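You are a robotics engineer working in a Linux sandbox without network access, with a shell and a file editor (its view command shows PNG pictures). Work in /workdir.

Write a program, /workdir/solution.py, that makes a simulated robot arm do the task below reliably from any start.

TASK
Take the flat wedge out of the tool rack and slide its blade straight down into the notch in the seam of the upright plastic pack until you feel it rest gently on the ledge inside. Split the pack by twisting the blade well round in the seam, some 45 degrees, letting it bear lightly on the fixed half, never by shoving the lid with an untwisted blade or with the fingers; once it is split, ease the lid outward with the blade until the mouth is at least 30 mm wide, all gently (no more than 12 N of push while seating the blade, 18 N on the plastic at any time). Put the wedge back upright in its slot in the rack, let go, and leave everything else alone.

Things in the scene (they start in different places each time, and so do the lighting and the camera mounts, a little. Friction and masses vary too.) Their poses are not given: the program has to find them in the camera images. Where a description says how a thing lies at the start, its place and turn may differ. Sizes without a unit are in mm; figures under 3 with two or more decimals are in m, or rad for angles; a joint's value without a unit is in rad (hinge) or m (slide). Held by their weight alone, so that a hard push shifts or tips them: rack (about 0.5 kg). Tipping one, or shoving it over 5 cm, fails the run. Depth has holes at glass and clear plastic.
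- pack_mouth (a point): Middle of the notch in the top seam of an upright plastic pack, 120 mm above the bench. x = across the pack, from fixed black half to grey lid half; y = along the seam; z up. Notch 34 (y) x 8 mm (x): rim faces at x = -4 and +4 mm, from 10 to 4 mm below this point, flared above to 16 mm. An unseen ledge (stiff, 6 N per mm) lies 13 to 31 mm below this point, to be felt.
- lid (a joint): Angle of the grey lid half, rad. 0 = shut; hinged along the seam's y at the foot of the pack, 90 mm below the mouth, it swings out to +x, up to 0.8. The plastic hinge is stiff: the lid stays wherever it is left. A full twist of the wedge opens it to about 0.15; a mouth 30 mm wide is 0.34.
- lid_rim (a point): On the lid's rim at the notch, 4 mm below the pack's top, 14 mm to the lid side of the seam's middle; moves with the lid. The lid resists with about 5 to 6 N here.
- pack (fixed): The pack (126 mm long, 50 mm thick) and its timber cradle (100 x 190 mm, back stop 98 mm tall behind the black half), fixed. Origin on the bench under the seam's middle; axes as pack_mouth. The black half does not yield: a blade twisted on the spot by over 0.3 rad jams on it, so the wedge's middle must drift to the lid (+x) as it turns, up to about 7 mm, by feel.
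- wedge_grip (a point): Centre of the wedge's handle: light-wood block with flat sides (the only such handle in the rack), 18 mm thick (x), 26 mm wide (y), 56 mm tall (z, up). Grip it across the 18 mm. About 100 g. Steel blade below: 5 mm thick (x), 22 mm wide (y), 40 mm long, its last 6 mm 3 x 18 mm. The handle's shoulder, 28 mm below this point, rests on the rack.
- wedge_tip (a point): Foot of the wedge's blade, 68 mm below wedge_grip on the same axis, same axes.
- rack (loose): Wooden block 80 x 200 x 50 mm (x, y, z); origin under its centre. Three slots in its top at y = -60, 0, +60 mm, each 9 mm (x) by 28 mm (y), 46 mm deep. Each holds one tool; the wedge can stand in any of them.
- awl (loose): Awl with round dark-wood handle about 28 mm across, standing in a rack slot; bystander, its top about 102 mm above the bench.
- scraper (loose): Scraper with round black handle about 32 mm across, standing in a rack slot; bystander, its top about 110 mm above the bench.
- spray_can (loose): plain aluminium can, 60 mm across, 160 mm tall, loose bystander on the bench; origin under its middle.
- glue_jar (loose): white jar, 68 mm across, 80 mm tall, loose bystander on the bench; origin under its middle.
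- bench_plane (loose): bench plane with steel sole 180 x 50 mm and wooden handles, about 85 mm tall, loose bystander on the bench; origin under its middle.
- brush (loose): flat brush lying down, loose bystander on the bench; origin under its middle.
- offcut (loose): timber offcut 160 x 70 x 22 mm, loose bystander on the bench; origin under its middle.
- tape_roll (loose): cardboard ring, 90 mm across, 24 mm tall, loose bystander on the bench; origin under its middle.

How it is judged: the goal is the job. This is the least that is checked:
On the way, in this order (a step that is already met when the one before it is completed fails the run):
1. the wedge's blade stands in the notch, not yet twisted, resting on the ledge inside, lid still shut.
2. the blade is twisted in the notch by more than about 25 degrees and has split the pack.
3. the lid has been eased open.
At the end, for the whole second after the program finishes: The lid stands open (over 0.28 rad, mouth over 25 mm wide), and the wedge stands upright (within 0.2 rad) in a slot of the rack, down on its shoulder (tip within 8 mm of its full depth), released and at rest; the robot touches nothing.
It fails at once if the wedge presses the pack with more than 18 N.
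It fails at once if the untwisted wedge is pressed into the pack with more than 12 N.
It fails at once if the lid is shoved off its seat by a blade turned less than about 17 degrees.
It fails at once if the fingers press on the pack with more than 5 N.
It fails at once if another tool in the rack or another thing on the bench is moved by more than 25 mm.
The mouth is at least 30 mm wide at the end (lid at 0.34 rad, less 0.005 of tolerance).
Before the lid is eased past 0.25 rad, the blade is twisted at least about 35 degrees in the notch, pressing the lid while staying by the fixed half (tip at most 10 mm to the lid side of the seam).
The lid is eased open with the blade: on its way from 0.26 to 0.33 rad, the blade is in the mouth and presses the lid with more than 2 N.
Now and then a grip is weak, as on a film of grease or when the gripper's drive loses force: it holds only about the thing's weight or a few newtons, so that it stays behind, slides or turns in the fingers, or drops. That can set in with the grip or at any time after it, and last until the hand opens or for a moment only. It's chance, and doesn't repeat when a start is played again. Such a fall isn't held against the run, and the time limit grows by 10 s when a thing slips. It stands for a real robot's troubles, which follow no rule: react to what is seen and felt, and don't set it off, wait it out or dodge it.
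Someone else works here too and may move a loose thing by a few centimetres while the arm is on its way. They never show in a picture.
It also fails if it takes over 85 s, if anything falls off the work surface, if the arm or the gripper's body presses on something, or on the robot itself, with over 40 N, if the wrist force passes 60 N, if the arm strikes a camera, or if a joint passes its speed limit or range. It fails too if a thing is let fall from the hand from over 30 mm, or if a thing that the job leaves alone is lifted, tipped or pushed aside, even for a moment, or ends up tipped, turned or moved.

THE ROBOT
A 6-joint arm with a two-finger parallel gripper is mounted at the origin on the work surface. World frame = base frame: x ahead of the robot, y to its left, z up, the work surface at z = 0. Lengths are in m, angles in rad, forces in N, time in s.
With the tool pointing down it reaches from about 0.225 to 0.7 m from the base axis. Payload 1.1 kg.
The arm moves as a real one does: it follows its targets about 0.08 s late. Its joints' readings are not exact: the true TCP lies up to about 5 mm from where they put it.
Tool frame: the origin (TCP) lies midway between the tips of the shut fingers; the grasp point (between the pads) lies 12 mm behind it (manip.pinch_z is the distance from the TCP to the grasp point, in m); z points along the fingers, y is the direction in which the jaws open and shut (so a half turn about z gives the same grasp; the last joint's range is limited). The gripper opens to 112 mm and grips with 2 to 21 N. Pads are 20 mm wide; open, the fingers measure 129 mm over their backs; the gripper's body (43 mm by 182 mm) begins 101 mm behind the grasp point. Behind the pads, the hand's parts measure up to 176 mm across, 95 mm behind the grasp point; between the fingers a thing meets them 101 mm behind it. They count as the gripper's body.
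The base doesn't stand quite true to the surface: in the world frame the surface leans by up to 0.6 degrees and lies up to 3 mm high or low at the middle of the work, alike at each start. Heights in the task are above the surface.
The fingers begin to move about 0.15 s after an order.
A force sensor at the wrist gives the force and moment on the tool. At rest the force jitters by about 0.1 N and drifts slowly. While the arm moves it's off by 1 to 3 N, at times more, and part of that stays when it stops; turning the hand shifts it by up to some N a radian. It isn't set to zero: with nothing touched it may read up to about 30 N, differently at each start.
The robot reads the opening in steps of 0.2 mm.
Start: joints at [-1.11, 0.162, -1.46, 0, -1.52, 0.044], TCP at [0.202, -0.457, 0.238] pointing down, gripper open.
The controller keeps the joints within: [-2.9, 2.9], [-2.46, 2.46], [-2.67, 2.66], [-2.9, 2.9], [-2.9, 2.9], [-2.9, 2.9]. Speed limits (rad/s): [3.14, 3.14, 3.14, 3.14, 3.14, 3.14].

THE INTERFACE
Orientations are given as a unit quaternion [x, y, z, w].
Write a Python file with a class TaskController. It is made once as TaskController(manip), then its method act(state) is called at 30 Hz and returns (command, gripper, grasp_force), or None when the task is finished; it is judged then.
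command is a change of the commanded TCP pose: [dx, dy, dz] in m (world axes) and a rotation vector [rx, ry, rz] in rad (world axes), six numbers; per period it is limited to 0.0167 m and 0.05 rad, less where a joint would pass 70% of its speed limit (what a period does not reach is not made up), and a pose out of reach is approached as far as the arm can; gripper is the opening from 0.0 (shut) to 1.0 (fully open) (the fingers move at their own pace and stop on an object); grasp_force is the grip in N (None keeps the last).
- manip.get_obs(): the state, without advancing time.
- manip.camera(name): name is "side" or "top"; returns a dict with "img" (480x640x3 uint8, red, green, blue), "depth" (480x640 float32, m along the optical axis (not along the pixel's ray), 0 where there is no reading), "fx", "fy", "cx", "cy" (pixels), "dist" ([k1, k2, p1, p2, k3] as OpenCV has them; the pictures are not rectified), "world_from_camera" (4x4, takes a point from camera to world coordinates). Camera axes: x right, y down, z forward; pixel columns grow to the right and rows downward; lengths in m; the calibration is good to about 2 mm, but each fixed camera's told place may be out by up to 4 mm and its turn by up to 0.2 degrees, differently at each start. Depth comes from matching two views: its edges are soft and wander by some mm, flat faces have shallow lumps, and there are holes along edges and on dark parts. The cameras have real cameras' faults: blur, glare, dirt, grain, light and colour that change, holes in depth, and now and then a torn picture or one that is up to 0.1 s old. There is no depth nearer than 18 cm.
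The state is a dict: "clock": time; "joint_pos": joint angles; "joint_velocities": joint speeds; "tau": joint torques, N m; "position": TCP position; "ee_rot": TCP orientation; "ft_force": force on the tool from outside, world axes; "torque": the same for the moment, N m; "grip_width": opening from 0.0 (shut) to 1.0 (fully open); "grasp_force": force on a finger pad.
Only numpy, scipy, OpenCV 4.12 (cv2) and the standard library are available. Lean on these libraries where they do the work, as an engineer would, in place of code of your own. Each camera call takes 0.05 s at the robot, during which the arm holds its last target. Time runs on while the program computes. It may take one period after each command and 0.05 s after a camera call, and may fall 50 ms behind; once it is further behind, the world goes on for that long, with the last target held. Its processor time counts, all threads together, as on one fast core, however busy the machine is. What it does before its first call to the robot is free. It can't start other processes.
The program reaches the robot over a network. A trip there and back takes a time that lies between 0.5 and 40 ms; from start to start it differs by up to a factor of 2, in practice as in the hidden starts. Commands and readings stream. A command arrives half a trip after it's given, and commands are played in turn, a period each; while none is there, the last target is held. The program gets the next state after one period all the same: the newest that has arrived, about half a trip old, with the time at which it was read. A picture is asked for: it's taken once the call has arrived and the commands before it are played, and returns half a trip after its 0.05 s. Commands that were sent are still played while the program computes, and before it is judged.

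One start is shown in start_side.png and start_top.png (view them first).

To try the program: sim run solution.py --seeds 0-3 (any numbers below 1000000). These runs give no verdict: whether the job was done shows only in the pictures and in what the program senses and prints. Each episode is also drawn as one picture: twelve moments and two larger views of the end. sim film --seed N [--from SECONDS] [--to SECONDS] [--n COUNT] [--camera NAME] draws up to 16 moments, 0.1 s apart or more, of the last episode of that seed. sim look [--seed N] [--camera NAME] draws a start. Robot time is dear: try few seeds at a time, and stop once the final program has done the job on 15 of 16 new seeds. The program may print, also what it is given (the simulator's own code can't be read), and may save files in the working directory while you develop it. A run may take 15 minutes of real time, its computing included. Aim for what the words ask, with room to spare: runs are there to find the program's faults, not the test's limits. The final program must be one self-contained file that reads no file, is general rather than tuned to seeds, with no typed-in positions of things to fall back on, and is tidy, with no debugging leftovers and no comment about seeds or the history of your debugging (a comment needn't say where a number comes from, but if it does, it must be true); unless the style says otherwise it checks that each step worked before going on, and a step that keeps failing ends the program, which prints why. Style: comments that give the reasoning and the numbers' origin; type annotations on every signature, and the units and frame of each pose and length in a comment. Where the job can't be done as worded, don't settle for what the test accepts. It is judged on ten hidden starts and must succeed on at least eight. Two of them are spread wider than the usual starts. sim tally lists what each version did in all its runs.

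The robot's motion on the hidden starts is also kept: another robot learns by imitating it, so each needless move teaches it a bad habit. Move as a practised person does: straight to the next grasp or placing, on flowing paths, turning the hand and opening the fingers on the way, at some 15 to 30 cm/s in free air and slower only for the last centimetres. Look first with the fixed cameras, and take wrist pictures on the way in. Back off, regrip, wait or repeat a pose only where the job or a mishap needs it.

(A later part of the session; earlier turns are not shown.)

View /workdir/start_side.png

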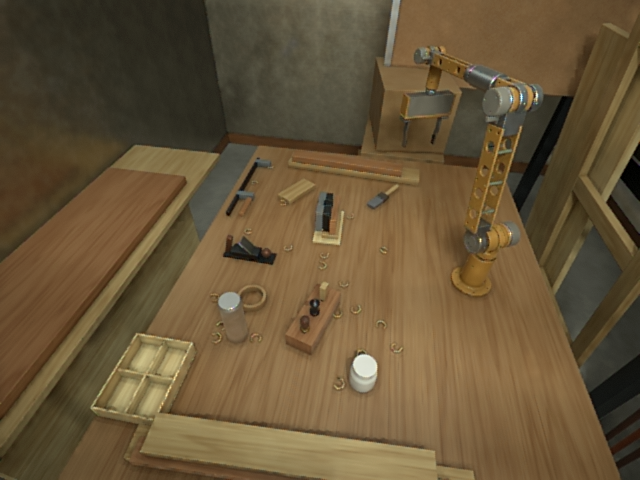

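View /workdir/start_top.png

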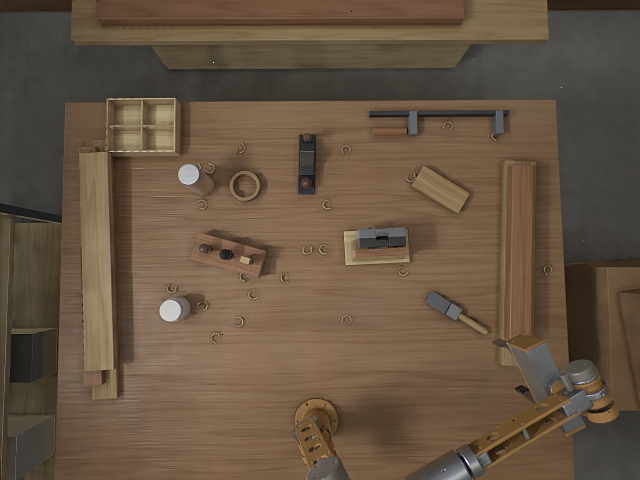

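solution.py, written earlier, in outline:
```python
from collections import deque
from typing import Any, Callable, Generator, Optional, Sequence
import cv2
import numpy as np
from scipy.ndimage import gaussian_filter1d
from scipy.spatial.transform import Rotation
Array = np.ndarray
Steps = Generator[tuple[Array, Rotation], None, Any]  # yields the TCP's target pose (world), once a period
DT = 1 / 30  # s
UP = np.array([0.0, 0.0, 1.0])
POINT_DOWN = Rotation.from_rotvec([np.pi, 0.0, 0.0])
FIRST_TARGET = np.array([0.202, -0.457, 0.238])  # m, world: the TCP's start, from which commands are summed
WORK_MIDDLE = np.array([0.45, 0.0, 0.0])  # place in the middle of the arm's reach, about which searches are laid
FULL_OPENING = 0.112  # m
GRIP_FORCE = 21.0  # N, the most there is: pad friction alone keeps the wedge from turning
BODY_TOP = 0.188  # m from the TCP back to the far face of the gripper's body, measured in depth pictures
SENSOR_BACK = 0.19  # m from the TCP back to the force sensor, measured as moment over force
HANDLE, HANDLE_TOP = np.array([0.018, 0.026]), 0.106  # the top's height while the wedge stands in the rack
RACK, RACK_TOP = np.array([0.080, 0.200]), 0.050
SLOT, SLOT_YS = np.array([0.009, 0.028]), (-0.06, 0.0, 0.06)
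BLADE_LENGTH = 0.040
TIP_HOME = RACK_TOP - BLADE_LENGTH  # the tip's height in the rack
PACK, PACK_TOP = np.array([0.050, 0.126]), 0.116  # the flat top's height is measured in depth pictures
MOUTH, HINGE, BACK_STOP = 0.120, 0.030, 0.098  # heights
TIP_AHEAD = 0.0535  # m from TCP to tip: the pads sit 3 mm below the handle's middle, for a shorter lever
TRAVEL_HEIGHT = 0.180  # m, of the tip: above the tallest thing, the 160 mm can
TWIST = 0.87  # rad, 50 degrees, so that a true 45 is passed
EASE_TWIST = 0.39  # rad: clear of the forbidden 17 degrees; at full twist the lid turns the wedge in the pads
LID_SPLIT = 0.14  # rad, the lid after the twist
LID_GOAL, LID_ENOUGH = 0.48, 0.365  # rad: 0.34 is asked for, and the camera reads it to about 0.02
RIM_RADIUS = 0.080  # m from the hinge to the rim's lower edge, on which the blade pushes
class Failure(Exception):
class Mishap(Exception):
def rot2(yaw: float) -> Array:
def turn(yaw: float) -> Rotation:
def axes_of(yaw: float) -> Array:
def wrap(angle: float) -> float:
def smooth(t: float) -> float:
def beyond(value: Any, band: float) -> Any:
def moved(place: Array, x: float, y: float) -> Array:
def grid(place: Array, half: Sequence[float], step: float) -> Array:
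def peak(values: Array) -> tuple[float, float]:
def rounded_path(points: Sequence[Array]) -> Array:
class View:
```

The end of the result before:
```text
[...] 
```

```bash
cd /workdir && cat > dev/tx.py <<'E'
import pickle,sys,numpy as np
sys.path.insert(0,'.')
from solution import *
np.set_printoptions(suppress=True,precision=2,linewidth=200)
n=sys.argv[1];L,P=pickle.load(open(f'data/r{n}.pkl','rb'))
rs=[(float(a),float(b)) for a,b in zip(sys.argv[2::2],sys.argv[3::2])]
for a,b in rs:
  print('--')
  for s in L[::2]:
    if a<s['clock']<b:
        R=Rotation.from_quat(s['ee_rot']); tip=s['position']+R.apply([0,0,TIP_AHEAD])
        w=np.r_[s['ft_force'],s['torque']]-s['zero']; x,y,z=R.apply([0,0,SENSOR_BACK+TIP_AHEAD*(s['grasp_force']>5)])
        f=np.array([(x*w[2]+w[4])/z,(y*w[2]-w[3])/z,w[2]])
        print(round(s['clock'],2),s['tag'][-22:],np.round(tip*1e3,1),'F',f,'yaw',round(np.arctan2(*R.apply([1,0,0])[1::-1]),2),round(s['grip_width']*112,1))
E
python3 dev/tx.py 41 3.2 5.5 8.2 14.2 22.2 24.5 30.3 35.4
```

```bash
cd /workdir && python3 dev/tx.py 40 3.2 5.5 17.7 24.2
```

```text
--
3.25 pick.close.pause [ 553.  -174.9   14.8] F [-0.02 -0.05 -0.82] yaw -1.54 45.9
3.38 pick.close [ 553.3 -174.8   14.5] F [ 0.02 -0.    0.3 ] yaw -1.54 45.7
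3.45 pick.close [ 553.3 -174.8   14.4] F [ 0.02 -0.08  0.18] yaw -1.54 42.0
3.52 pick.close [ 553.1 -174.9   13.9] F [-0.03  0.03  0.08] yaw -1.54 40.4
3.58 pick.close [ 552.7 -175.3   13.3] F [ 0.08 -0.03  0.28] yaw -1.54 39.6
3.65 pick.close [ 552.1 -176.1   12.8] F [ 0.02  0.   -0.21] yaw -1.54 38.0
3.72 pick.close [ 552.1 -177.6   12.9] F [-0.02  0.08 -0.29] yaw -1.54 36.3
3.78 pick.close [ 552.5 -179.5   13.3] F [ 0.08  0.04 -0.36] yaw -1.54 34.5
3.85 pick.close [ 552.4 -181.1   13.6] F [-0.01 -0.28 -0.13] yaw -1.54 32.7
3.92 pick.close [ 552.7 -181.1   13.9] F [0.01 0.07 0.24] yaw -1.54 31.0
3.98 pick.close [ 552.9 -181.2   14. ] F [ 0.01 -0.01  0.08] yaw -1.54 29.2
4.05 pick.close [ 553.  -181.3   14.2] F [ 0.01  0.06 -0.  ] yaw -1.54 27.5
4.12 pick.close [ 553.1 -181.3   14.2] F [ 0.07 -0.06 -0.01] yaw -1.54 25.9
4.18 pick.close.glide [ 553.2 -181.3   14.3] F [ 0.23  0.05 -0.13] yaw -1.54 24.2
4.25 pick.close.glide [ 553.3 -181.3   14.3] F [ 0.19  0.15 -0.26] yaw -1.54 22.4
4.32 pick.close.glide [ 553.8 -181.5   14.4] F [0.06 0.14 0.02] yaw -1.54 20.7
4.38 pick.close.glide [ 554.9 -181.7   14.4] F [-0.08 -0.02  0.28] yaw -1.54 19.6
4.45 pick.close.shut [ 556.1 -181.8   14.3] F [-0.05 -0.01  0.13] yaw -1.54 19.3
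4.52 pick.close.shut [ 556.1 -181.6   14.3] F [-0.1  -0.04  0.04] yaw -1.54 19.1
4.58 pick.close.shut [ 556.  -181.4   14.3] F [-0.07 -0.05 -0.18] yaw -1.54 19.1
4.65 pick.glide [ 555.6 -181.1   14.3] F [-0.08 -0.06  0.29] yaw -1.54 18.0
4.72 pick.glide [ 555.6 -181.    14.3] F [-0.09 -0.22 -0.03] yaw -1.54 18.0
4.78 pick.glide [ 555.8 -180.8   14.3] F [-0.06 -0.06 -0.42] yaw -1.55 18.0
4.85 pick.glide [ 556.  -180.6   14.4] F [-0.04  0.07 -1.1 ] yaw -1.54 18.0
4.92 pick.glide [ 556.4 -180.6   14.9] F [-0.02  0.03 -1.01] yaw -1.54 18.0
4.98 pick.glide [ 557.  -180.7   15.9] F [-0.04  0.06 -1.91] yaw -1.54 18.0
5.05 pick.glide [ 557.2 -180.7   18. ] F [-0.05  0.1  -1.31] yaw -1.54 18.0
5.12 pick.glide [ 557.  -180.6   21.4] F [-0.01 -0.   -2.12] yaw -1.54 18.0
5.18 pick.glide [ 557.2 -180.7   25.4] F [ 0.06 -0.03 -1.02] yaw -1.54 18.0
5.25 pick.glide [ 557.3 -180.7   30. ] F [ 0.06 -0.01 -1.63] yaw -1.54 18.0
5.32 pick.glide [ 557.3 -180.7   35. ] F [ 0.04 -0.04 -1.51] yaw -1.54 18.0
5.38 pick.glide [ 557.3 -180.7   40.5] F [-0.09  0.08 -2.33] yaw -1.54 18.0
5.45 open_.glide [ 557.3 -180.7   46.3] F [ 0.06  0.04 -2.22] yaw -1.54 18.0
--
8.25 try_g.try_g.land.feel_ [537.2 180.3 131.2] F [ 0.02 -0.02 -1.1 ] yaw -1.58 18.0
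8.32 try_g.try_g.land.feel_ [537.2 180.1 129.5] F [-0.   -0.02 -0.64] yaw -1.58 18.0
8.38 try_g.try_g.land.feel_ [537.2 180.  127.9] F [0.06 0.   0.22] yaw -1.58 18.0
8.45 try_g.try_g.land.feel_ [537.  180.3 126.4] F [0.03 0.07 0.29] yaw -1.58 18.0
8.52 try_g.try_g.land.feel_ [536.9 180.6 124.8] F [-0.01 -0.01  0.13] yaw -1.58 18.0
8.58 try_g.try_g.land.feel_ [536.8 180.8 123.3] F [-0.03  0.05  0.57] yaw -1.58 18.0
8.65 try_g.try_g.land.feel_ [536.8 181.  121.7] F [-0.01 -0.02  0.37] yaw -1.58 18.0
8.72 try_g.try_g.land.feel_ [536.7 181.1 120.2] F [0.04 0.03 0.39] yaw -1.58 18.0
8.78 try_g.try_g.land.feel_ [536.7 181.2 118.6] F [0.02 0.02 1.02] yaw -1.58 18.0
8.85 try_g.try_g.land.feel_ [536.7 181.3 117.1] F [0.02 0.04 0.83] yaw -1.58 18.0
8.92 try_g.try_g.land.feel_ [536.6 181.3 115.6] F [-0.   -0.06  0.39] yaw -1.57 18.0
8.98 try_g.try_g.land.feel_ [536.6 181.3 114. ] F [-0.05 -0.    0.66] yaw -1.57 18.0
9.05 try_g.try_g.land.feel_ [536.6 181.3 112.5] F [-0.08  0.05  0.66] yaw -1.57 18.0
9.12 try_g.try_g.land.feel_ [536.5 181.4 112.3] F [ 0.04 -0.1   3.69] yaw -1.57 18.0
9.18 .seat.try_g.try_g.land [536.5 181.4 112.2] F [ 0.11 -0.23  4.23] yaw -1.57 18.0
9.25 .seat.try_g.try_g.land [536.5 181.4 112.2] F [ 0.03 -0.23  4.32] yaw -1.57 18.0
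9.32 .seat.try_g.try_g.land [536.6 181.4 112.2] F [ 0.03 -0.23  4.43] yaw -1.57 18.0
9.38 .seat.try_g.try_g.land [536.6 181.4 112.2] F [ 0.04 -0.18  4.5 ] yaw -1.57 18.0
9.45 .seat.try_g.try_g.land [536.5 181.4 112.2] F [ 0.24 -0.22  3.64] yaw -1.57 18.0
9.52 .seat.try_g.try_g.land [536.5 181.4 112.3] F [ 0.51 -0.02  2.97] yaw -1.57 18.0
9.58 .seat.try_g.try_g.land [536.2 181.3 112.3] F [0.42 0.02 2.26] yaw -1.57 18.0
9.65 seat.try_g.try_g.glide [536.1 181.2 112.4] F [0.37 0.03 1.88] yaw -1.57 18.0
9.72 seat.try_g.try_g.glide [536.  181.2 112.4] F [ 0.35 -0.02  1.98] yaw -1.57 18.0
9.78 seat.try_g.try_g.glide [535.5 181.2 112.4] F [0.13 0.07 0.92] yaw -1.57 18.0
9.85 seat.try_g.try_g.glide [535.  181.1 112.7] F [-0.01  0.25  0.61] yaw -1.57 18.0
9.92 ry_g.try_g.centr.feel_ [535.1 181.2 113.3] F [0.04 0.04 0.54] yaw -1.57 18.0
9.98 ry_g.try_g.centr.feel_ [535.1 181.2 113.4] F [0.02 0.08 0.12] yaw -1.57 18.0
10.05 ry_g.try_g.centr.feel_ [535.3 181.2 114.4] F [ 0.1   0.13 -0.03] yaw -1.58 18.0
10.12 ry_g.try_g.centr.feel_ [535.2 181.3 115.6] F [0.12 0.05 0.96] yaw -1.58 18.0
10.18 ry_g.try_g.centr.feel_ [534.2 181.2 116. ] F [ 0.05 -0.01  0.38] yaw -1.58 18.0
10.25 ry_g.try_g.centr.feel_ [532.9 181.2 116. ] F [0.   0.09 0.31] yaw -1.58 18.0
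10.32 ry_g.try_g.centr.feel_ [532.6 181.3 116.2] F [1.62 0.07 0.45] yaw -1.58 18.0
10.38 ry_g.try_g.centr.feel_ [532.5 181.2 116.6] F [ 2.5   0.08 -0.09] yaw -1.58 18.0
10.45 ry_g.try_g.centr.feel_ [532.5 181.2 116.7] F [2.31 0.08 0.71] yaw -1.58 18.0
10.52 ry_g.try_g.centr.feel_ [532.4 181.2 116.7] F [2.82 0.17 0.12] yaw -1.58 18.0
10.58 ry_g.try_g.centr.feel_ [532.5 181.2 116.7] F [2.38 0.07 0.65] yaw -1.57 18.0
10.65 ry_g.try_g.centr.feel_ [532.5 181.2 116.6] F [1.28 0.01 0.32] yaw -1.57 18.0
10.72 ry_g.try_g.centr.feel_ [532.7 181.2 116.1] F [0.11 0.02 0.22] yaw -1.57 18.0
10.78 ry_g.try_g.centr.feel_ [533.2 181.2 115.5] F [-0.04  0.07 -0.12] yaw -1.57 18.0
10.85 ry_g.try_g.centr.feel_ [534.7 181.2 115.3] F [0.08 0.05 0.12] yaw -1.57 18.0
10.92 ry_g.try_g.centr.feel_ [536.7 181.4 115.4] F [0.14 0.06 0.07] yaw -1.57 18.0
10.98 ry_g.try_g.centr.feel_ [537.5 181.1 115.5] F [0.03 0.06 0.64] yaw -1.57 18.0
11.05 ry_g.try_g.centr.feel_ [537.5 181.1 115.5] F [-0.18  0.3   0.08] yaw -1.57 18.0
11.12 ry_g.try_g.centr.glide [537.7 181.5 115.3] F [-1.89 -0.32  0.46] yaw -1.57 18.0
11.18 ry_g.try_g.centr.glide [537.7 182.2 114.8] F [-2.28 -0.4   0.52] yaw -1.58 18.0
11.25 ry_g.try_g.centr.glide [537.8 182.8 114.8] F [-3.21  0.02  1.03] yaw -1.58 18.0
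11.32 ry_g.try_g.centr.glide [537.7 182.8 114.8] F [-2.56 -0.11  0.54] yaw -1.58 18.0
11.38 ry_g.try_g.centr.glide [537.6 182.8 114.9] F [-1.28  0.19  0.46] yaw -1.58 18.0
11.45 ry_g.try_g.centr.feel_ [537.6 182.4 115.5] F [-0.45  0.06  0.8 ] yaw -1.58 18.0
11.52 ry_g.try_g.centr.feel_ [537.5 182.2 116.1] F [-0.02  0.08  0.48] yaw -1.58 18.0
11.58 ry_g.try_g.centr.feel_ [537.5 181.2 116.3] F [-0.08  0.03  1.01] yaw -1.58 18.0
11.65 ry_g.try_g.centr.feel_ [537.6 180.9 116.3] F [-0.56  1.64  0.95] yaw -1.58 18.0
11.72 ry_g.try_g.centr.feel_ [537.6 180.7 116.3] F [-0.84  2.22  0.82] yaw -1.57 18.0
11.78 ry_g.try_g.centr.feel_ [537.6 180.7 116.3] F [-0.67  2.25  0.79] yaw -1.57 18.0
11.85 ry_g.try_g.centr.feel_ [537.5 180.9 116.3] F [0.35 1.68 0.18] yaw -1.57 18.0
11.92 ry_g.try_g.centr.feel_ [536.9 180.9 116.4] F [0.27 1.23 0.58] yaw -1.57 18.0
11.98 ry_g.try_g.centr.feel_ [536.1 181.1 116.4] F [0.21 0.63 0.1 ] yaw -1.57 18.0
12.05 ry_g.try_g.centr.feel_ [535.4 181.2 116.3] F [0.02 0.02 0.36] yaw -1.57 18.0
12.12 ry_g.try_g.centr.feel_ [534.9 181.7 115.9] F [-0.02  0.06  0.2 ] yaw -1.57 18.0
12.18 ry_g.try_g.centr.feel_ [534.8 182.2 115.8] F [0.01 0.06 0.  ] yaw -1.58 18.0
12.25 ry_g.try_g.centr.feel_ [535.4 183.  115.8] F [-0.07 -0.    0.25] yaw -1.58 18.0
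12.32 ry_g.try_g.centr.feel_ [536.3 183.8 115.8] F [-0.01  0.    0.44] yaw -1.58 18.0
12.38 ry_g.try_g.centr.feel_ [536.7 185.5 115.8] F [0.15 0.12 0.23] yaw -1.58 18.0
12.45 ry_g.try_g.centr.feel_ [536.4 187.5 115.8] F [ 0.01 -0.   -0.04] yaw -1.58 18.0
12.52 ry_g.try_g.centr.feel_ [536.2 189.2 115.8] F [-0.05  0.01 -0.06] yaw -1.58 18.0
12.58 ry_g.try_g.centr.feel_ [536.1 190.8 115.8] F [-0.    0.09  0.42] yaw -1.58 18.0
12.65 ry_g.try_g.centr.feel_ [535.9 192.3 115.8] F [ 0.08  0.09 -0.47] yaw -1.58 18.0
12.72 ry_g.try_g.centr.feel_ [535.8 193.6 115.8] F [0.05 0.09 0.4 ] yaw -1.57 18.0
12.78 ry_g.try_g.centr.feel_ [535.8 194.8 115.8] F [-0.01  0.02  0.5 ] yaw -1.57 18.0
12.85 ry_g.try_g.centr.feel_ [535.8 196.  115.8] F [0.05 0.05 0.4 ] yaw -1.57 18.0
12.92 ry_g.try_g.centr.feel_ [535.8 197.1 115.8] F [-0.01 -0.04  0.75] yaw -1.57 18.0
12.98 ry_g.try_g.centr.glide [535.4 197.4 115.8] F [ 0.31 -0.87  0.5 ] yaw -1.58 18.0
13.05 ry_g.try_g.centr.glide [533.7 197.4 115.8] F [-0.21 -0.78  0.66] yaw -1.58 18.0
13.12 ry_g.try_g.centr.glide [534.2 197.4 115.8] F [-0.27 -0.46  0.34] yaw -1.58 18.0
13.18 ry_g.try_g.centr.glide [535.6 197.2 115.8] F [-0.02  0.02  0.68] yaw -1.57 18.0
13.25 ry_g.try_g.centr.glide [537.5 196.7 115.6] F [-0.25  0.49  0.46] yaw -1.57 18.0
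13.32 ry_g.try_g.centr.glide [536.7 195.  115.5] F [-0.03  0.1   0.06] yaw -1.57 18.0
13.38 try_g.try_g.land.feel_ [536.3 193.2 115.5] F [-0.02 -0.01  0.33] yaw -1.57 18.0
13.45 try_g.try_g.land.feel_ [536.1 191.3 115.4] F [0.04 0.08 1.32] yaw -1.57 18.0
13.52 try_g.try_g.land.feel_ [536.2 189.6 114.4] F [-0.01  0.04  0.88] yaw -1.57 18.0
13.58 try_g.try_g.land.feel_ [536.6 187.9 113. ] F [ 0.14 -0.21  1.04] yaw -1.58 18.0
13.65 try_g.try_g.land.feel_ [536.3 187.9 111.7] F [0.02 0.03 1.02] yaw -1.58 18.0
13.72 try_g.try_g.land.feel_ [536.1 188.2 110.4] F [0.04 0.03 0.61] yaw -1.58 18.0
13.78 try_g.try_g.land.feel_ [536.1 188.3 109.2] F [-0.01  0.01  0.13] yaw -1.58 18.0
13.85 try_g.try_g.land.feel_ [536.2 188.3 108. ] F [ 0.01 -0.02  0.5 ] yaw -1.58 18.0
13.92 try_g.try_g.land.feel_ [536.3 188.2 106.9] F [-0.02 -0.01  0.16] yaw -1.58 18.0
13.98 try_g.try_g.land.feel_ [536.4 188.  105.6] F [-0.03  0.06  0.82] yaw -1.58 18.0
14.05 try_g.try_g.land.feel_ [536.4 188.  105.1] F [-0.09  0.18  3.73] yaw -1.58 18.0
14.12 .seat.try_g.try_g.land [536.4 188.1 105. ] F [ 0.06 -0.11  3.84] yaw -1.58 18.0
14.18 .seat.try_g.try_g.land [536.4 188.1 105.1] F [ 0.1  -0.33  3.3 ] yaw -1.58 18.0
--
22.25 put_b.reach.glide [ 557.4 -188.3   75.3] F [ 0.03 -0.03  2.  ] yaw -1.54 18.0
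22.32 put_b.reach.glide [ 557.4 -188.    70.7] F [0.01 0.02 2.18] yaw -1.54 18.0
22.38 try_g.try_g.land.feel_ [ 557.4 -187.8   67.6] F [-0.01 -0.02 -0.3 ] yaw -1.54 18.0
22.45 try_g.try_g.land.feel_ [ 557.4 -187.7   65.8] F [-0.01  0.04 -0.22] yaw -1.54 18.0
22.52 try_g.try_g.land.feel_ [ 557.6 -187.6   64.4] F [-0.05 -0.04  0.23] yaw -1.54 18.0
22.58 try_g.try_g.land.feel_ [ 557.7 -187.6   63. ] F [-0.01  0.04  0.08] yaw -1.54 18.0
22.65 try_g.try_g.land.feel_ [ 557.7 -187.6   61.4] F [ 0.05  0.01 -0.11] yaw -1.54 18.0
22.72 try_g.try_g.land.feel_ [ 557.7 -187.6   59.9] F [-0.01 -0.05  0.45] yaw -1.54 18.0
22.78 try_g.try_g.land.feel_ [ 557.6 -187.6   58.3] F [0.08 0.03 0.31] yaw -1.54 18.0
22.85 try_g.try_g.land.feel_ [ 557.5 -187.6   56.7] F [-0.01 -0.01  0.36] yaw -1.54 18.0
22.92 try_g.try_g.land.feel_ [ 557.4 -187.5   55.1] F [ 0.02 -0.07 -0.23] yaw -1.54 18.0
22.98 try_g.try_g.land.feel_ [ 557.4 -187.5   54.2] F [ 0.02 -0.    1.91] yaw -1.54 18.0
23.05 put_b.try_g.try_g.land [ 557.4 -187.5   54. ] F [0.05 0.06 3.48] yaw -1.54 18.0
23.12 put_b.try_g.try_g.land [ 557.4 -187.5   54. ] F [0.05 0.04 2.85] yaw -1.54 18.0
23.18 ut_b.try_g.try_g.glide [ 557.4 -187.5   54. ] F [ 0.05 -0.04  3.12] yaw -1.54 18.0
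23.25 ut_b.try_g.try_g.glide [ 557.4 -187.5   54. ] F [0.02 0.03 3.04] yaw -1.54 18.0
23.32 ut_b.try_g.try_g.glide [ 557.3 -187.5   54. ] F [ 0.55 -0.24  2.65] yaw -1.54 18.0
23.38 ut_b.try_g.try_g.glide [ 556.3 -187.2   54.3] F [ 0.08 -0.13  1.35] yaw -1.54 18.0
23.45 ry_g.try_g.centr.feel_ [ 555.7 -186.9   54.5] F [0.01 0.08 0.27] yaw -1.54 18.0
23.52 ry_g.try_g.centr.feel_ [ 555.6 -186.9   54.5] F [ 0.05  0.06 -0.08] yaw -1.54 18.0
23.58 ry_g.try_g.centr.feel_ [ 555.6 -186.9   54.8] F [ 0.1  -0.03 -0.52] yaw -1.54 18.0
23.65 ry_g.try_g.centr.feel_ [ 555.7 -187.    55.8] F [0.07 0.05 0.44] yaw -1.54 18.0
23.72 ry_g.try_g.centr.feel_ [ 555.  -187.1   56.4] F [0.07 0.1  0.16] yaw -1.54 18.0
23.78 ry_g.try_g.centr.feel_ [ 553.9 -187.2   56.7] F [0.03 0.01 0.06] yaw -1.54 18.0
23.85 ry_g.try_g.centr.feel_ [ 552.7 -187.3   57. ] F [-0.02  0.08 -0.04] yaw -1.54 18.0
23.92 ry_g.try_g.centr.feel_ [ 551.5 -187.4   57.1] F [0.   0.07 0.3 ] yaw -1.54 18.0
23.98 ry_g.try_g.centr.feel_ [ 550.3 -187.6   57.3] F [ 0.07  0.01 -0.17] yaw -1.54 18.0
24.05 ry_g.try_g.centr.feel_ [ 549.1 -187.7   57.4] F [ 0.01  0.08 -0.21] yaw -1.54 18.0
24.12 ry_g.try_g.centr.glide [ 547.9 -187.8   57.4] F [0.   0.04 0.07] yaw -1.54 18.0
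24.18 ry_g.try_g.centr.glide [ 546.6 -187.8   57.5] F [0.02 0.1  0.33] yaw -1.54 18.0
24.25 ry_g.try_g.centr.glide [ 545.5 -187.3   57.4] F [ 0.06  0.03 -0.13] yaw -1.54 18.0
24.32 ry_g.try_g.centr.glide [ 546.7 -187.7   57.6] F [-0.07 -0.07 -1.2 ] yaw -1.54 18.0
24.38 ry_g.try_g.centr.glide [ 550.1 -188.1   57.9] F [-0.01  0.01 -0.55] yaw -1.54 18.0
24.45 ry_g.try_g.centr.glide [ 553.8 -188.5   58. ] F [-0.03  0.05 -0.35] yaw -1.54 18.0
--
30.32 put_b.reach.glide [ 556.6 -183.1   80.6] F [ 0.04 -0.01 -0.43] yaw -1.54 18.0
30.38 try_g.try_g.land.feel_ [ 556.5 -183.1   77.7] F [ 0.01  0.05 -0.72] yaw -1.54 18.0
30.45 try_g.try_g.land.feel_ [ 556.7 -183.1   76. ] F [ 0.   -0.02 -0.68] yaw -1.54 18.0
30.52 try_g.try_g.land.feel_ [ 556.9 -183.2   74.7] F [-0.03  0.02  0.39] yaw -1.54 18.0
30.58 try_g.try_g.land.feel_ [ 557.  -183.2   73.4] F [-0.   -0.    0.16] yaw -1.54 18.0
30.65 try_g.try_g.land.feel_ [ 557.  -183.2   71.9] F [ 0.04 -0.02  0.06] yaw -1.54 18.0
30.72 try_g.try_g.land.feel_ [ 557.  -183.2   70.3] F [-0.07  0.01 -0.37] yaw -1.54 18.0
30.78 try_g.try_g.land.feel_ [ 557.  -183.2   68.8] F [0.07 0.   0.01] yaw -1.54 18.0
30.85 try_g.try_g.land.feel_ [ 557.  -183.2   67.2] F [ 0.01  0.04 -0.4 ] yaw -1.54 18.0
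30.92 try_g.try_g.land.feel_ [ 557.  -183.2   65.6] F [ 0.04 -0.   -0.82] yaw -1.54 18.0
30.98 try_g.try_g.land.feel_ [ 556.9 -183.2   64.1] F [ 0.01  0.02 -0.89] yaw -1.54 18.0
31.05 try_g.try_g.land.feel_ [ 556.9 -183.2   62.5] F [ 0.   -0.04  0.8 ] yaw -1.54 18.0
31.12 try_g.try_g.land.feel_ [ 556.9 -183.2   61. ] F [ 0.02 -0.08  1.08] yaw -1.54 18.0
31.18 try_g.try_g.land.feel_ [ 556.9 -183.2   59.5] F [ 0.03 -0.07 -0.07] yaw -1.54 18.0
31.25 try_g.try_g.land.feel_ [ 556.9 -183.2   57.9] F [ 0.01 -0.04  0.14] yaw -1.54 18.0
31.32 try_g.try_g.land.feel_ [ 556.9 -183.2   56.4] F [-0.05  0.02  0.16] yaw -1.54 18.0
31.38 try_g.try_g.land.feel_ [ 556.9 -183.2   54.9] F [ 0.05  0.02 -0.14] yaw -1.54 18.0
31.45 try_g.try_g.land.feel_ [ 556.9 -183.2   53.3] F [0.03 0.01 0.38] yaw -1.54 18.0
31.52 try_g.try_g.land.feel_ [ 556.9 -183.2   51.8] F [ 0.   -0.03  0.41] yaw -1.54 18.0
31.58 try_g.try_g.land.feel_ [ 556.9 -183.2   50.3] F [-0.01 -0.01 -0.13] yaw -1.54 18.0
31.65 try_g.try_g.land.feel_ [ 556.9 -183.2   48.7] F [-0.04 -0.02  0.38] yaw -1.54 18.0
31.72 try_g.try_g.land.feel_ [ 556.9 -183.2   47.2] F [-0.   -0.06  0.3 ] yaw -1.54 18.0
31.78 try_g.try_g.land.feel_ [ 556.9 -183.2   45.7] F [-0.04 -0.01 -0.32] yaw -1.54 18.0
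31.85 try_g.try_g.land.feel_ [ 556.9 -183.2   44.1] F [ 0.03 -0.02  0.38] yaw -1.54 18.0
31.92 try_g.try_g.land.feel_ [ 556.9 -183.2   42.6] F [ 0.05 -0.01  0.23] yaw -1.54 18.0
31.98 try_g.try_g.land.feel_ [ 556.9 -183.2   41.1] F [ 0.06 -0.04  0.51] yaw -1.54 18.0
32.05 try_g.try_g.land.feel_ [ 556.9 -183.2   39.5] F [-0.03 -0.02  0.47] yaw -1.54 18.0
32.12 try_g.try_g.land.feel_ [ 556.9 -183.2   38. ] F [ 0.05 -0.04  0.71] yaw -1.54 18.0
32.18 try_g.try_g.land.feel_ [ 556.9 -183.2   36.5] F [ 0.02 -0.02  0.52] yaw -1.54 18.0
32.25 try_g.try_g.land.feel_ [ 556.9 -183.2   34.9] F [-0.03 -0.05 -0.03] yaw -1.54 18.0
32.32 try_g.try_g.land.feel_ [ 556.9 -183.2   33.4] F [ 0.05 -0.03 -0.  ] yaw -1.54 18.0
32.38 try_g.try_g.land.feel_ [ 556.9 -183.2   31.9] F [ 0.02 -0.06  0.89] yaw -1.54 18.0
32.45 try_g.try_g.land.feel_ [ 556.9 -183.2   30.3] F [ 0.02 -0.    0.61] yaw -1.54 18.0
32.52 try_g.try_g.land.feel_ [ 556.9 -183.2   28.8] F [0.04 0.04 0.47] yaw -1.54 18.0
32.58 try_g.try_g.land.feel_ [ 556.9 -183.2   27.3] F [ 0.01 -0.01  0.92] yaw -1.54 18.0
32.65 try_g.try_g.land.feel_ [ 556.9 -183.2   25.7] F [0.04 0.04 0.37] yaw -1.54 18.0
32.72 try_g.try_g.land.feel_ [ 556.9 -183.2   24.2] F [ 0.05 -0.04  0.01] yaw -1.54 18.0
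32.78 try_g.try_g.land.feel_ [ 556.9 -183.2   22.7] F [ 0.02 -0.   -0.08] yaw -1.54 18.0
32.85 try_g.try_g.land.feel_ [ 556.9 -183.2   21.1] F [ 0.02 -0.09  0.5 ] yaw -1.54 18.0
32.92 try_g.try_g.land.feel_ [ 556.9 -183.2   19.6] F [-0.04 -0.04  0.85] yaw -1.54 18.0
32.98 try_g.try_g.land.feel_ [ 556.9 -183.2   18.1] F [ 0.   -0.06  0.57] yaw -1.54 18.0
33.05 try_g.try_g.land.feel_ [ 556.9 -183.2   16.5] F [-0.   -0.    0.58] yaw -1.54 18.0
33.12 try_g.try_g.land.feel_ [ 556.9 -183.2   15. ] F [ 0.02 -0.01  0.3 ] yaw -1.54 18.0
33.18 try_g.try_g.land.feel_ [ 556.9 -183.2   14.5] F [0.01 0.02 3.45] yaw -1.54 18.0
33.25 put_b.try_g.try_g.land [ 556.9 -183.2   14.4] F [ 0.02 -0.17  3.86] yaw -1.54 18.0
33.32 ut_b.try_g.try_g.glide [ 556.9 -183.2   14.4] F [ 0.02 -0.15  3.91] yaw -1.54 18.0
33.38 ut_b.try_g.try_g.glide [ 556.9 -183.2   14.4] F [ 0.04 -0.09  3.85] yaw -1.54 18.0
33.45 ut_b.try_g.try_g.glide [ 556.9 -183.2   14.4] F [ 0.06 -0.1   3.81] yaw -1.54 18.0
33.52 ut_b.try_g.try_g.glide [ 556.8 -183.2   14.5] F [ 0.53 -0.41  2.42] yaw -1.54 18.0
33.58 ry_g.try_g.centr.feel_ [ 555.8 -182.9   14.5] F [ 0.2  -0.28  1.15] yaw -1.53 18.0
33.65 ry_g.try_g.centr.feel_ [ 555.3 -182.7   14.6] F [ 0.16 -0.1   0.77] yaw -1.53 18.0
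33.72 ry_g.try_g.centr.feel_ [ 555.1 -182.6   15. ] F [-0.02  0.07  0.13] yaw -1.53 18.0
33.78 ry_g.try_g.centr.feel_ [ 555.4 -183.    16.3] F [ 0.12 -0.05  0.02] yaw -1.53 18.0
33.85 ry_g.try_g.centr.feel_ [ 554.7 -183.1   17. ] F [0.05 0.01 0.31] yaw -1.54 18.0
33.92 ry_g.try_g.centr.feel_ [ 554.6 -183.2   17.5] F [ 1.33 -0.04 -0.24] yaw -1.54 18.0
33.98 ry_g.try_g.centr.feel_ [ 554.7 -182.9   18.2] F [ 1.51 -0.24  0.11] yaw -1.54 18.0
34.05 ry_g.try_g.centr.feel_ [ 554.6 -182.2   18.2] F [ 1.3  -0.24  0.07] yaw -1.54 18.0
34.12 ry_g.try_g.centr.feel_ [ 554.6 -181.5   18.3] F [ 1.26 -0.22  0.14] yaw -1.54 18.0
34.18 ry_g.try_g.centr.feel_ [ 554.6 -180.9   18.5] F [ 0.4  -0.03  0.33] yaw -1.54 18.0
34.25 ry_g.try_g.centr.feel_ [ 554.7 -180.7   18.3] F [ 0.01 -0.    0.32] yaw -1.54 18.0
34.32 ry_g.try_g.centr.feel_ [ 555.4 -181.5   18.1] F [-0.04  0.06  0.43] yaw -1.54 18.0
34.38 ry_g.try_g.centr.feel_ [ 556.8 -182.8   18.1] F [-0.03 -0.03  0.78] yaw -1.54 18.0
34.45 ry_g.try_g.centr.feel_ [ 558.1 -183.9   18. ] F [0.4  1.38 0.41] yaw -1.54 18.0
34.52 ry_g.try_g.centr.feel_ [ 557.5 -183.5   18. ] F [-0.15 -0.03  0.5 ] yaw -1.54 18.0
34.58 ry_g.try_g.centr.feel_ [ 558.4 -183.7   17.7] F [-1.18  0.07  0.64] yaw -1.54 18.0
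34.65 ry_g.try_g.centr.glide [ 558.6 -183.9   17.2] F [-2.04  0.73  0.85] yaw -1.54 18.0
34.72 ry_g.try_g.centr.glide [ 559.4 -184.2   17.1] F [-1.36  0.62  0.23] yaw -1.54 18.0
34.78 ry_g.try_g.centr.glide [ 559.8 -184.3   17. ] F [-1.37  0.62  0.63] yaw -1.54 18.0
34.85 ry_g.try_g.centr.glide [ 559.9 -184.3   17.1] F [-0.11  0.29 -0.15] yaw -1.54 18.0
34.92 try_g.try_g.land.feel_ [ 559.8 -184.3   17.6] F [0.08 0.02 0.51] yaw -1.54 18.0
34.98 try_g.try_g.land.feel_ [ 559.2 -184.4   17.7] F [ 0.02 -0.03  1.23] yaw -1.54 18.0
35.05 try_g.try_g.land.feel_ [ 558.6 -184.4   16.7] F [ 0.03  0.04 -0.06] yaw -1.54 18.0
35.12 try_g.try_g.land.feel_ [ 558.  -184.4   15.6] F [-0.01  0.24  0.03] yaw -1.54 18.0
35.18 try_g.try_g.land.feel_ [ 557.6 -184.4   14.6] F [ 0.01 -0.03  0.34] yaw -1.54 18.0
35.25 try_g.try_g.land.feel_ [ 557.8 -184.4   14.4] F [-0.82  0.01  3.36] yaw -1.54 18.0
35.32 put_b.try_g.try_g.land [ 558.  -184.4   14.4] F [-0.59 -0.23  3.87] yaw -1.54 18.0
35.38 put_b.let_g [ 558.  -184.4   14.5] F [-0.08 -0.38  2.48] yaw -1.54 18.0
```

```text
--
3.25 pick.reach.glide [ 529.9 -151.9   13.4] F [-0.05  0.01 -0.15] yaw -1.62 45.9
3.32 pick.close.pause [ 530.  -151.8   11.9] F [ 0.06 -0.08 -0.02] yaw -1.62 45.9
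3.44 pick.close [ 530.3 -151.7   11.6] F [-0.02 -0.02  0.04] yaw -1.62 45.9
3.51 pick.close [ 530.3 -151.7   11.6] F [0.02 0.02 0.04] yaw -1.62 42.2
3.58 pick.close [ 530.2 -151.9   11.5] F [ 0.1  -0.01 -0.31] yaw -1.62 40.7
3.64 pick.close [ 529.9 -152.4   11.1] F [ 0.08  0.06 -0.14] yaw -1.62 39.6
3.71 pick.close [ 529.5 -153.3   10.8] F [0.11 0.04 0.24] yaw -1.62 38.0
3.77 pick.close [ 529.2 -154.1   10.7] F [ 0.03 -0.07  0.04] yaw -1.62 36.3
3.84 pick.close [ 529.2 -154.1   10.7] F [0.21 0.09 0.02] yaw -1.62 34.5
3.91 pick.close.glide [ 529.2 -154.2   10.7] F [ 0.33  0.04 -0.11] yaw -1.62 32.7
3.98 pick.close.glide [ 529.2 -154.4   10.7] F [ 0.12  0.11 -0.07] yaw -1.62 31.0
4.04 pick.close.glide [ 530.1 -154.5   10.7] F [ 0.02  0.1  -0.74] yaw -1.62 29.5
4.11 pick.close.glide [ 531.  -154.8   10.9] F [-0.06 -0.03 -0.09] yaw -1.62 29.0
4.17 pick.close.glide [ 533.6 -155.4   10.9] F [-0.03 -0.04 -0.28] yaw -1.62 28.8
4.24 pick.close.shut [ 537.8 -156.3   11.1] F [ 0.82 -0.21 -0.23] yaw -1.62 28.8
4.31 pick.close.shut [ 538.  -156.2   11.3] F [-0.03 -0.03  0.26] yaw -1.62 28.8
4.38 pick.close.shut [ 537.9 -156.1   11.3] F [0.08 0.03 0.19] yaw -1.62 28.6
4.44 pick.close.shut [ 537.9 -155.9   11.4] F [-0.03 -0.03  0.04] yaw -1.62 26.8
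4.51 pick.close.shut [ 537.9 -155.7   11.4] F [-0.    0.02  0.19] yaw -1.62 24.2
4.58 pick.close.shut [ 537.6 -155.5   11.4] F [-0.   -0.01  0.36] yaw -1.62 21.8
4.64 pick.close.shut [ 536.1 -155.1   11.4] F [-0.07  0.03  0.01] yaw -1.62 19.1
4.71 pick.glide [ 535.8 -154.9   11.4] F [-0.12 -0.08 -0.08] yaw -1.62 18.0
4.78 pick.glide [ 535.8 -154.9   11.4] F [-0.04 -0.14 -0.17] yaw -1.62 18.0
4.84 pick.glide [ 535.9 -154.8   11.4] F [-0.01  0.01 -0.59] yaw -1.62 18.0
4.91 pick.glide [ 536.2 -154.8   11.7] F [ 0.01  0.   -1.02] yaw -1.62 18.0
4.97 pick.glide [ 536.9 -155.    12.4] F [-0.04 -0.03 -0.79] yaw -1.62 18.0
5.04 pick.glide [ 538.  -155.2   14. ] F [ 0.28 -0.04 -1.68] yaw -1.62 18.0
5.11 pick.glide [ 537.7 -155.1   17.1] F [-0.04  0.02 -0.58] yaw -1.62 18.0
5.17 pick.glide [ 537.8 -155.2   20.8] F [ 0.   -0.04 -1.41] yaw -1.62 18.0
5.24 pick.glide [ 537.9 -155.2   25.1] F [ 0.04 -0.05 -1.34] yaw -1.62 18.0
5.31 pick.glide [ 538.  -155.2   29.8] F [-0.02  0.01 -2.02] yaw -1.62 18.0
5.38 pick.glide [ 538.  -155.2   35. ] F [-0.    0.04 -1.88] yaw -1.62 18.0
5.44 open_.glide [ 538.  -155.2   40.6] F [-0.01 -0.02 -1.37] yaw -1.62 18.0
--
17.76 put_b.reach.glide [ 538.4 -161.8   78.9] F [-0.03 -0.05 -0.66] yaw -1.62 18.0
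17.82 put_b.reach.glide [ 537.4 -161.    72.8] F [-0.03 -0.02 -0.97] yaw -1.62 18.0
17.89 put_b.reach.glide [ 536.9 -160.4   68. ] F [-0.06  0.01 -0.36] yaw -1.62 18.0
17.96 try_g.try_g.land.feel_ [ 536.9 -160.2   64.8] F [0.05 0.1  1.08] yaw -1.62 18.0
18.02 try_g.try_g.land.feel_ [ 537.1 -160.    63. ] F [0.02 0.05 0.67] yaw -1.62 18.0
18.09 try_g.try_g.land.feel_ [ 537.5 -160.    61.6] F [ 0.12 -0.04 -0.01] yaw -1.62 18.0
18.16 try_g.try_g.land.feel_ [ 537.9 -160.    60.1] F [-0.02  0.03  0.04] yaw -1.62 18.0
18.23 try_g.try_g.land.feel_ [ 538.2 -160.1   58.6] F [ 0.06 -0.06 -0.05] yaw -1.62 18.0
18.29 try_g.try_g.land.feel_ [ 537.9 -160.    57. ] F [0.02 0.04 0.09] yaw -1.62 18.0
18.36 try_g.try_g.land.feel_ [ 537.7 -159.9   55.4] F [-0.04  0.02  0.46] yaw -1.62 18.0
18.43 try_g.try_g.land.feel_ [ 537.6 -159.9   53.9] F [-0.01  0.01  0.42] yaw -1.62 18.0
18.49 try_g.try_g.land.feel_ [ 537.5 -159.9   52.3] F [-0.04  0.05  0.54] yaw -1.62 18.0
18.56 try_g.try_g.land.feel_ [ 537.5 -159.8   50.8] F [ 0.08  0.3  -0.45] yaw -1.62 18.0
18.62 try_g.try_g.land.feel_ [ 537.4 -159.6   49.2] F [0.01 0.03 0.34] yaw -1.62 18.0
18.69 try_g.try_g.land.feel_ [ 537.4 -159.6   47.6] F [0.02 0.07 0.4 ] yaw -1.62 18.0
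18.76 try_g.try_g.land.feel_ [ 537.2 -159.6   46.1] F [-0.02  0.15  0.03] yaw -1.62 18.0
18.82 try_g.try_g.land.feel_ [ 537.2 -159.6   45.4] F [-0.05 -0.02  2.62] yaw -1.62 18.0
18.89 put_b.try_g.try_g.land [ 537.2 -159.6   45.3] F [-0.04 -0.08  3.29] yaw -1.62 18.0
18.96 ut_b.try_g.try_g.glide [ 537.2 -159.6   45.4] F [0.04 0.02 3.22] yaw -1.62 18.0
19.02 ut_b.try_g.try_g.glide [ 537.2 -159.6   45.3] F [-0.04 -0.04  3.15] yaw -1.62 18.0
19.09 ut_b.try_g.try_g.glide [ 537.2 -159.6   45.3] F [-0.03 -0.02  3.15] yaw -1.62 18.0
19.16 ut_b.try_g.try_g.glide [ 537.2 -159.6   45.4] F [ 0.44 -0.24  2.24] yaw -1.62 18.0
19.23 ry_g.try_g.centr.feel_ [ 536.1 -159.4   45.5] F [ 0.09 -0.04  0.98] yaw -1.62 18.0
19.29 ry_g.try_g.centr.feel_ [ 535.6 -159.3   45.6] F [ 0.05 -0.11  0.82] yaw -1.62 18.0
19.36 ry_g.try_g.centr.feel_ [ 535.5 -159.3   45.9] F [-0.08 -0.01  0.01] yaw -1.62 18.0
19.43 ry_g.try_g.centr.feel_ [ 535.8 -159.4   47.3] F [0.16 0.05 0.37] yaw -1.62 18.0
19.49 ry_g.try_g.centr.feel_ [ 535.2 -159.2   48.1] F [ 0.1  -0.02  0.18] yaw -1.62 18.0
19.56 ry_g.try_g.centr.feel_ [ 534.3 -159.2   48.4] F [ 0.49 -0.03 -0.35] yaw -1.62 18.0
19.62 ry_g.try_g.centr.feel_ [ 534.2 -159.2   48.9] F [ 1.63 -0.11 -0.34] yaw -1.62 18.0
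19.69 ry_g.try_g.centr.feel_ [ 534.3 -159.    49.3] F [ 1.24 -0.31  0.4 ] yaw -1.62 18.0
19.76 ry_g.try_g.centr.feel_ [ 534.2 -158.8   49.2] F [ 1.68 -0.18 -0.08] yaw -1.62 18.0
19.82 ry_g.try_g.centr.feel_ [ 534.3 -158.7   49.4] F [ 1.39 -0.24  0.22] yaw -1.62 18.0
19.89 ry_g.try_g.centr.feel_ [ 534.3 -158.6   49.4] F [ 0.53  0.05 -0.05] yaw -1.62 18.0
19.96 ry_g.try_g.centr.feel_ [ 534.5 -158.7   49. ] F [-0.01 -0.04 -0.02] yaw -1.62 18.0
20.02 ry_g.try_g.centr.feel_ [ 535.2 -159.2   48.7] F [ 0.07  0.07 -0.37] yaw -1.62 18.0
20.09 ry_g.try_g.centr.feel_ [ 536.1 -159.7   48.7] F [ 0.12  0.72 -0.02] yaw -1.62 18.0
20.16 ry_g.try_g.centr.feel_ [ 536.6 -159.5   48.6] F [-0.18  0.07  0.55] yaw -1.62 18.0
20.23 ry_g.try_g.centr.feel_ [ 538.6 -159.8   48.7] F [ 0.06  0.51 -0.42] yaw -1.62 18.0
20.29 ry_g.try_g.centr.feel_ [ 540.  -159.8   48.7] F [-0.03  0.11 -0.04] yaw -1.62 18.0
20.36 ry_g.try_g.centr.glide [ 540.3 -159.8   48.4] F [-1.86  0.64  0.39] yaw -1.63 18.0
20.43 ry_g.try_g.centr.glide [ 540.9 -160.1   47.9] F [-1.25  0.55  0.07] yaw -1.63 18.0
20.49 ry_g.try_g.centr.glide [ 541.1 -160.2   47.9] F [-1.89  0.71  0.56] yaw -1.63 18.0
20.56 ry_g.try_g.centr.glide [ 541.2 -160.2   47.9] F [-0.84  0.57  0.04] yaw -1.62 18.0
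20.62 ry_g.try_g.centr.glide [ 541.1 -160.1   48.4] F [0.02 0.04 0.06] yaw -1.62 18.0
20.69 ry_g.try_g.centr.feel_ [ 540.5 -160.1   49. ] F [0.07 0.02 0.48] yaw -1.62 18.0
20.76 ry_g.try_g.centr.feel_ [ 539.6 -160.1   49.1] F [-0.21  0.13  0.07] yaw -1.62 18.0
20.82 ry_g.try_g.centr.feel_ [ 539.5 -160.1   49. ] F [ 0.06  0.34 -0.12] yaw -1.62 18.0
20.89 ry_g.try_g.centr.feel_ [ 539.5 -160.    49. ] F [-0.05 -0.01  0.23] yaw -1.62 18.0
20.96 ry_g.try_g.centr.feel_ [ 539.4 -160.4   49. ] F [0.57 1.99 0.41] yaw -1.61 18.0
21.02 ry_g.try_g.centr.feel_ [ 539.  -161.2   49. ] F [0.43 1.6  0.16] yaw -1.61 18.0
21.09 ry_g.try_g.centr.feel_ [ 538.9 -161.5   48.9] F [0.3  1.21 0.41] yaw -1.61 18.0
21.16 ry_g.try_g.centr.feel_ [ 538.9 -161.5   48.9] F [0.28 1.28 0.69] yaw -1.62 18.0
21.23 ry_g.try_g.centr.feel_ [ 538.8 -161.5   48.9] F [0.31 0.96 0.3 ] yaw -1.62 18.0
21.29 ry_g.try_g.centr.feel_ [ 538.6 -161.4   48.8] F [0.17 0.42 0.26] yaw -1.62 18.0
21.36 ry_g.try_g.centr.feel_ [ 538.5 -161.2   48.8] F [0.04 0.07 0.19] yaw -1.62 18.0
21.43 ry_g.try_g.centr.feel_ [ 538.2 -160.9   48.8] F [ 0.   -0.02  0.26] yaw -1.62 18.0
21.49 ry_g.try_g.centr.feel_ [ 537.9 -160.9   48.8] F [ 0.03  0.02 -0.4 ] yaw -1.63 18.0
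21.56 ry_g.try_g.centr.feel_ [ 537.5 -160.3   48.8] F [ 0.   -0.13  0.07] yaw -1.63 18.0
21.62 ry_g.try_g.centr.feel_ [ 537.7 -158.2   48.8] F [ 0.03  0.08 -0.24] yaw -1.63 18.0
21.69 ry_g.try_g.centr.feel_ [ 537.9 -156.4   48.8] F [0.02 0.01 0.14] yaw -1.62 18.0
21.76 ry_g.try_g.centr.feel_ [ 538.1 -154.7   48.9] F [-0.03  0.02  0.69] yaw -1.62 18.0
21.82 ry_g.try_g.centr.feel_ [ 538.3 -153.    48.8] F [ 0.08 -0.    0.09] yaw -1.62 18.0
21.89 ry_g.try_g.centr.feel_ [ 538.4 -151.5   48.8] F [-0.01  0.04  0.54] yaw -1.62 18.0
21.96 ry_g.try_g.centr.glide [ 538.4 -151.    48.9] F [ 0.11 -1.24  0.26] yaw -1.62 18.0
22.02 ry_g.try_g.centr.glide [ 538.3 -151.    49. ] F [ 0.05 -1.33  0.13] yaw -1.62 18.0
22.09 ry_g.try_g.centr.glide [ 538.3 -151.    49. ] F [ 0.02 -1.3   0.37] yaw -1.62 18.0
22.16 ry_g.try_g.centr.glide [ 538.1 -151.    48.9] F [ 0.26 -0.83  0.83] yaw -1.62 18.0
22.23 ry_g.try_g.centr.glide [ 536.9 -151.6   48.8] F [-0.02 -0.02  0.28] yaw -1.62 18.0
22.29 try_g.try_g.land.feel_ [ 536.1 -152.8   48.9] F [-0.03 -0.12  0.1 ] yaw -1.62 18.0
22.36 try_g.try_g.land.feel_ [ 536.2 -153.5   48.9] F [-0.01  0.07  0.63] yaw -1.62 18.0
22.43 try_g.try_g.land.feel_ [ 536.9 -153.9   48.1] F [-0.05 -0.02  0.64] yaw -1.62 18.0
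22.49 try_g.try_g.land.feel_ [ 537.9 -154.5   47. ] F [-0.1   0.01  0.17] yaw -1.62 18.0
22.56 try_g.try_g.land.feel_ [ 539.  -155.1   45.9] F [0.02 0.01 0.16] yaw -1.62 18.0
22.62 try_g.try_g.land.feel_ [ 540.1 -155.6   44.8] F [0.02 0.   0.64] yaw -1.62 18.0
22.69 try_g.try_g.land.feel_ [ 539.8 -155.8   43.1] F [-0.06  0.02  0.79] yaw -1.62 18.0
22.76 try_g.try_g.land.feel_ [ 539.5 -155.8   41.1] F [ 0.07 -0.04 -0.26] yaw -1.62 18.0
22.82 try_g.try_g.land.feel_ [ 539.1 -155.9   39.1] F [0.04 0.01 0.21] yaw -1.62 18.0
22.89 try_g.try_g.land.feel_ [ 538.8 -155.9   37.3] F [-0.08  0.05  0.59] yaw -1.62 18.0
22.96 try_g.try_g.land.feel_ [ 538.5 -155.9   35.5] F [0.04 0.03 0.78] yaw -1.62 18.0
23.02 try_g.try_g.land.feel_ [ 538.4 -155.9   33.9] F [-0.    0.01 -0.3 ] yaw -1.62 18.0
23.09 try_g.try_g.land.feel_ [ 538.3 -155.9   32.3] F [-0.01 -0.11  0.27] yaw -1.62 18.0
23.16 try_g.try_g.land.feel_ [ 538.3 -155.9   30.7] F [ 0.03 -0.05  0.72] yaw -1.62 18.0
23.23 try_g.try_g.land.feel_ [ 538.4 -155.9   29.1] F [ 0.03 -0.01  1.01] yaw -1.62 18.0
23.29 try_g.try_g.land.feel_ [ 538.5 -155.9   27.6] F [0.02 0.02 1.3 ] yaw -1.62 18.0
23.36 try_g.try_g.land.feel_ [ 538.3 -155.9   26. ] F [-0.07 -0.01  0.28] yaw -1.62 18.0
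23.43 try_g.try_g.land.feel_ [ 538.3 -155.9   24.5] F [ 0.01 -0.02  0.16] yaw -1.62 18.0
23.49 try_g.try_g.land.feel_ [ 538.2 -155.9   23. ] F [ 0.   -0.08  0.2 ] yaw -1.62 18.0
23.56 try_g.try_g.land.feel_ [ 538.2 -155.9   21.4] F [ 0.02 -0.09  0.39] yaw -1.62 18.0
23.62 try_g.try_g.land.feel_ [ 538.1 -155.8   19.9] F [ 0.05 -0.05  0.02] yaw -1.62 18.0
23.69 try_g.try_g.land.feel_ [ 538.1 -155.8   18.3] F [-0.03 -0.    0.45] yaw -1.62 18.0
23.76 try_g.try_g.land.feel_ [ 538.1 -155.8   16.8] F [-0.02 -0.02  0.47] yaw -1.62 18.0
23.82 try_g.try_g.land.feel_ [ 538.1 -155.8   15.3] F [ 0.   -0.04  0.53] yaw -1.62 18.0
23.89 try_g.try_g.land.feel_ [ 538.1 -155.8   13.7] F [0.06 0.04 0.79] yaw -1.62 18.0
23.96 try_g.try_g.land.feel_ [ 538.1 -155.8   12.2] F [ 0.03 -0.    0.97] yaw -1.62 18.0
24.02 try_g.try_g.land.feel_ [ 538.2 -155.9   11.5] F [0.16 0.18 3.83] yaw -1.62 18.0
24.09 put_b.try_g.try_g.land [ 538.2 -155.9   11.5] F [-0.01  0.08  3.6 ] yaw -1.62 18.0
24.16 put_b.let_g [ 538.2 -155.9   11.5] F [0.07 0.13 3.65] yaw -1.62 18.0
```

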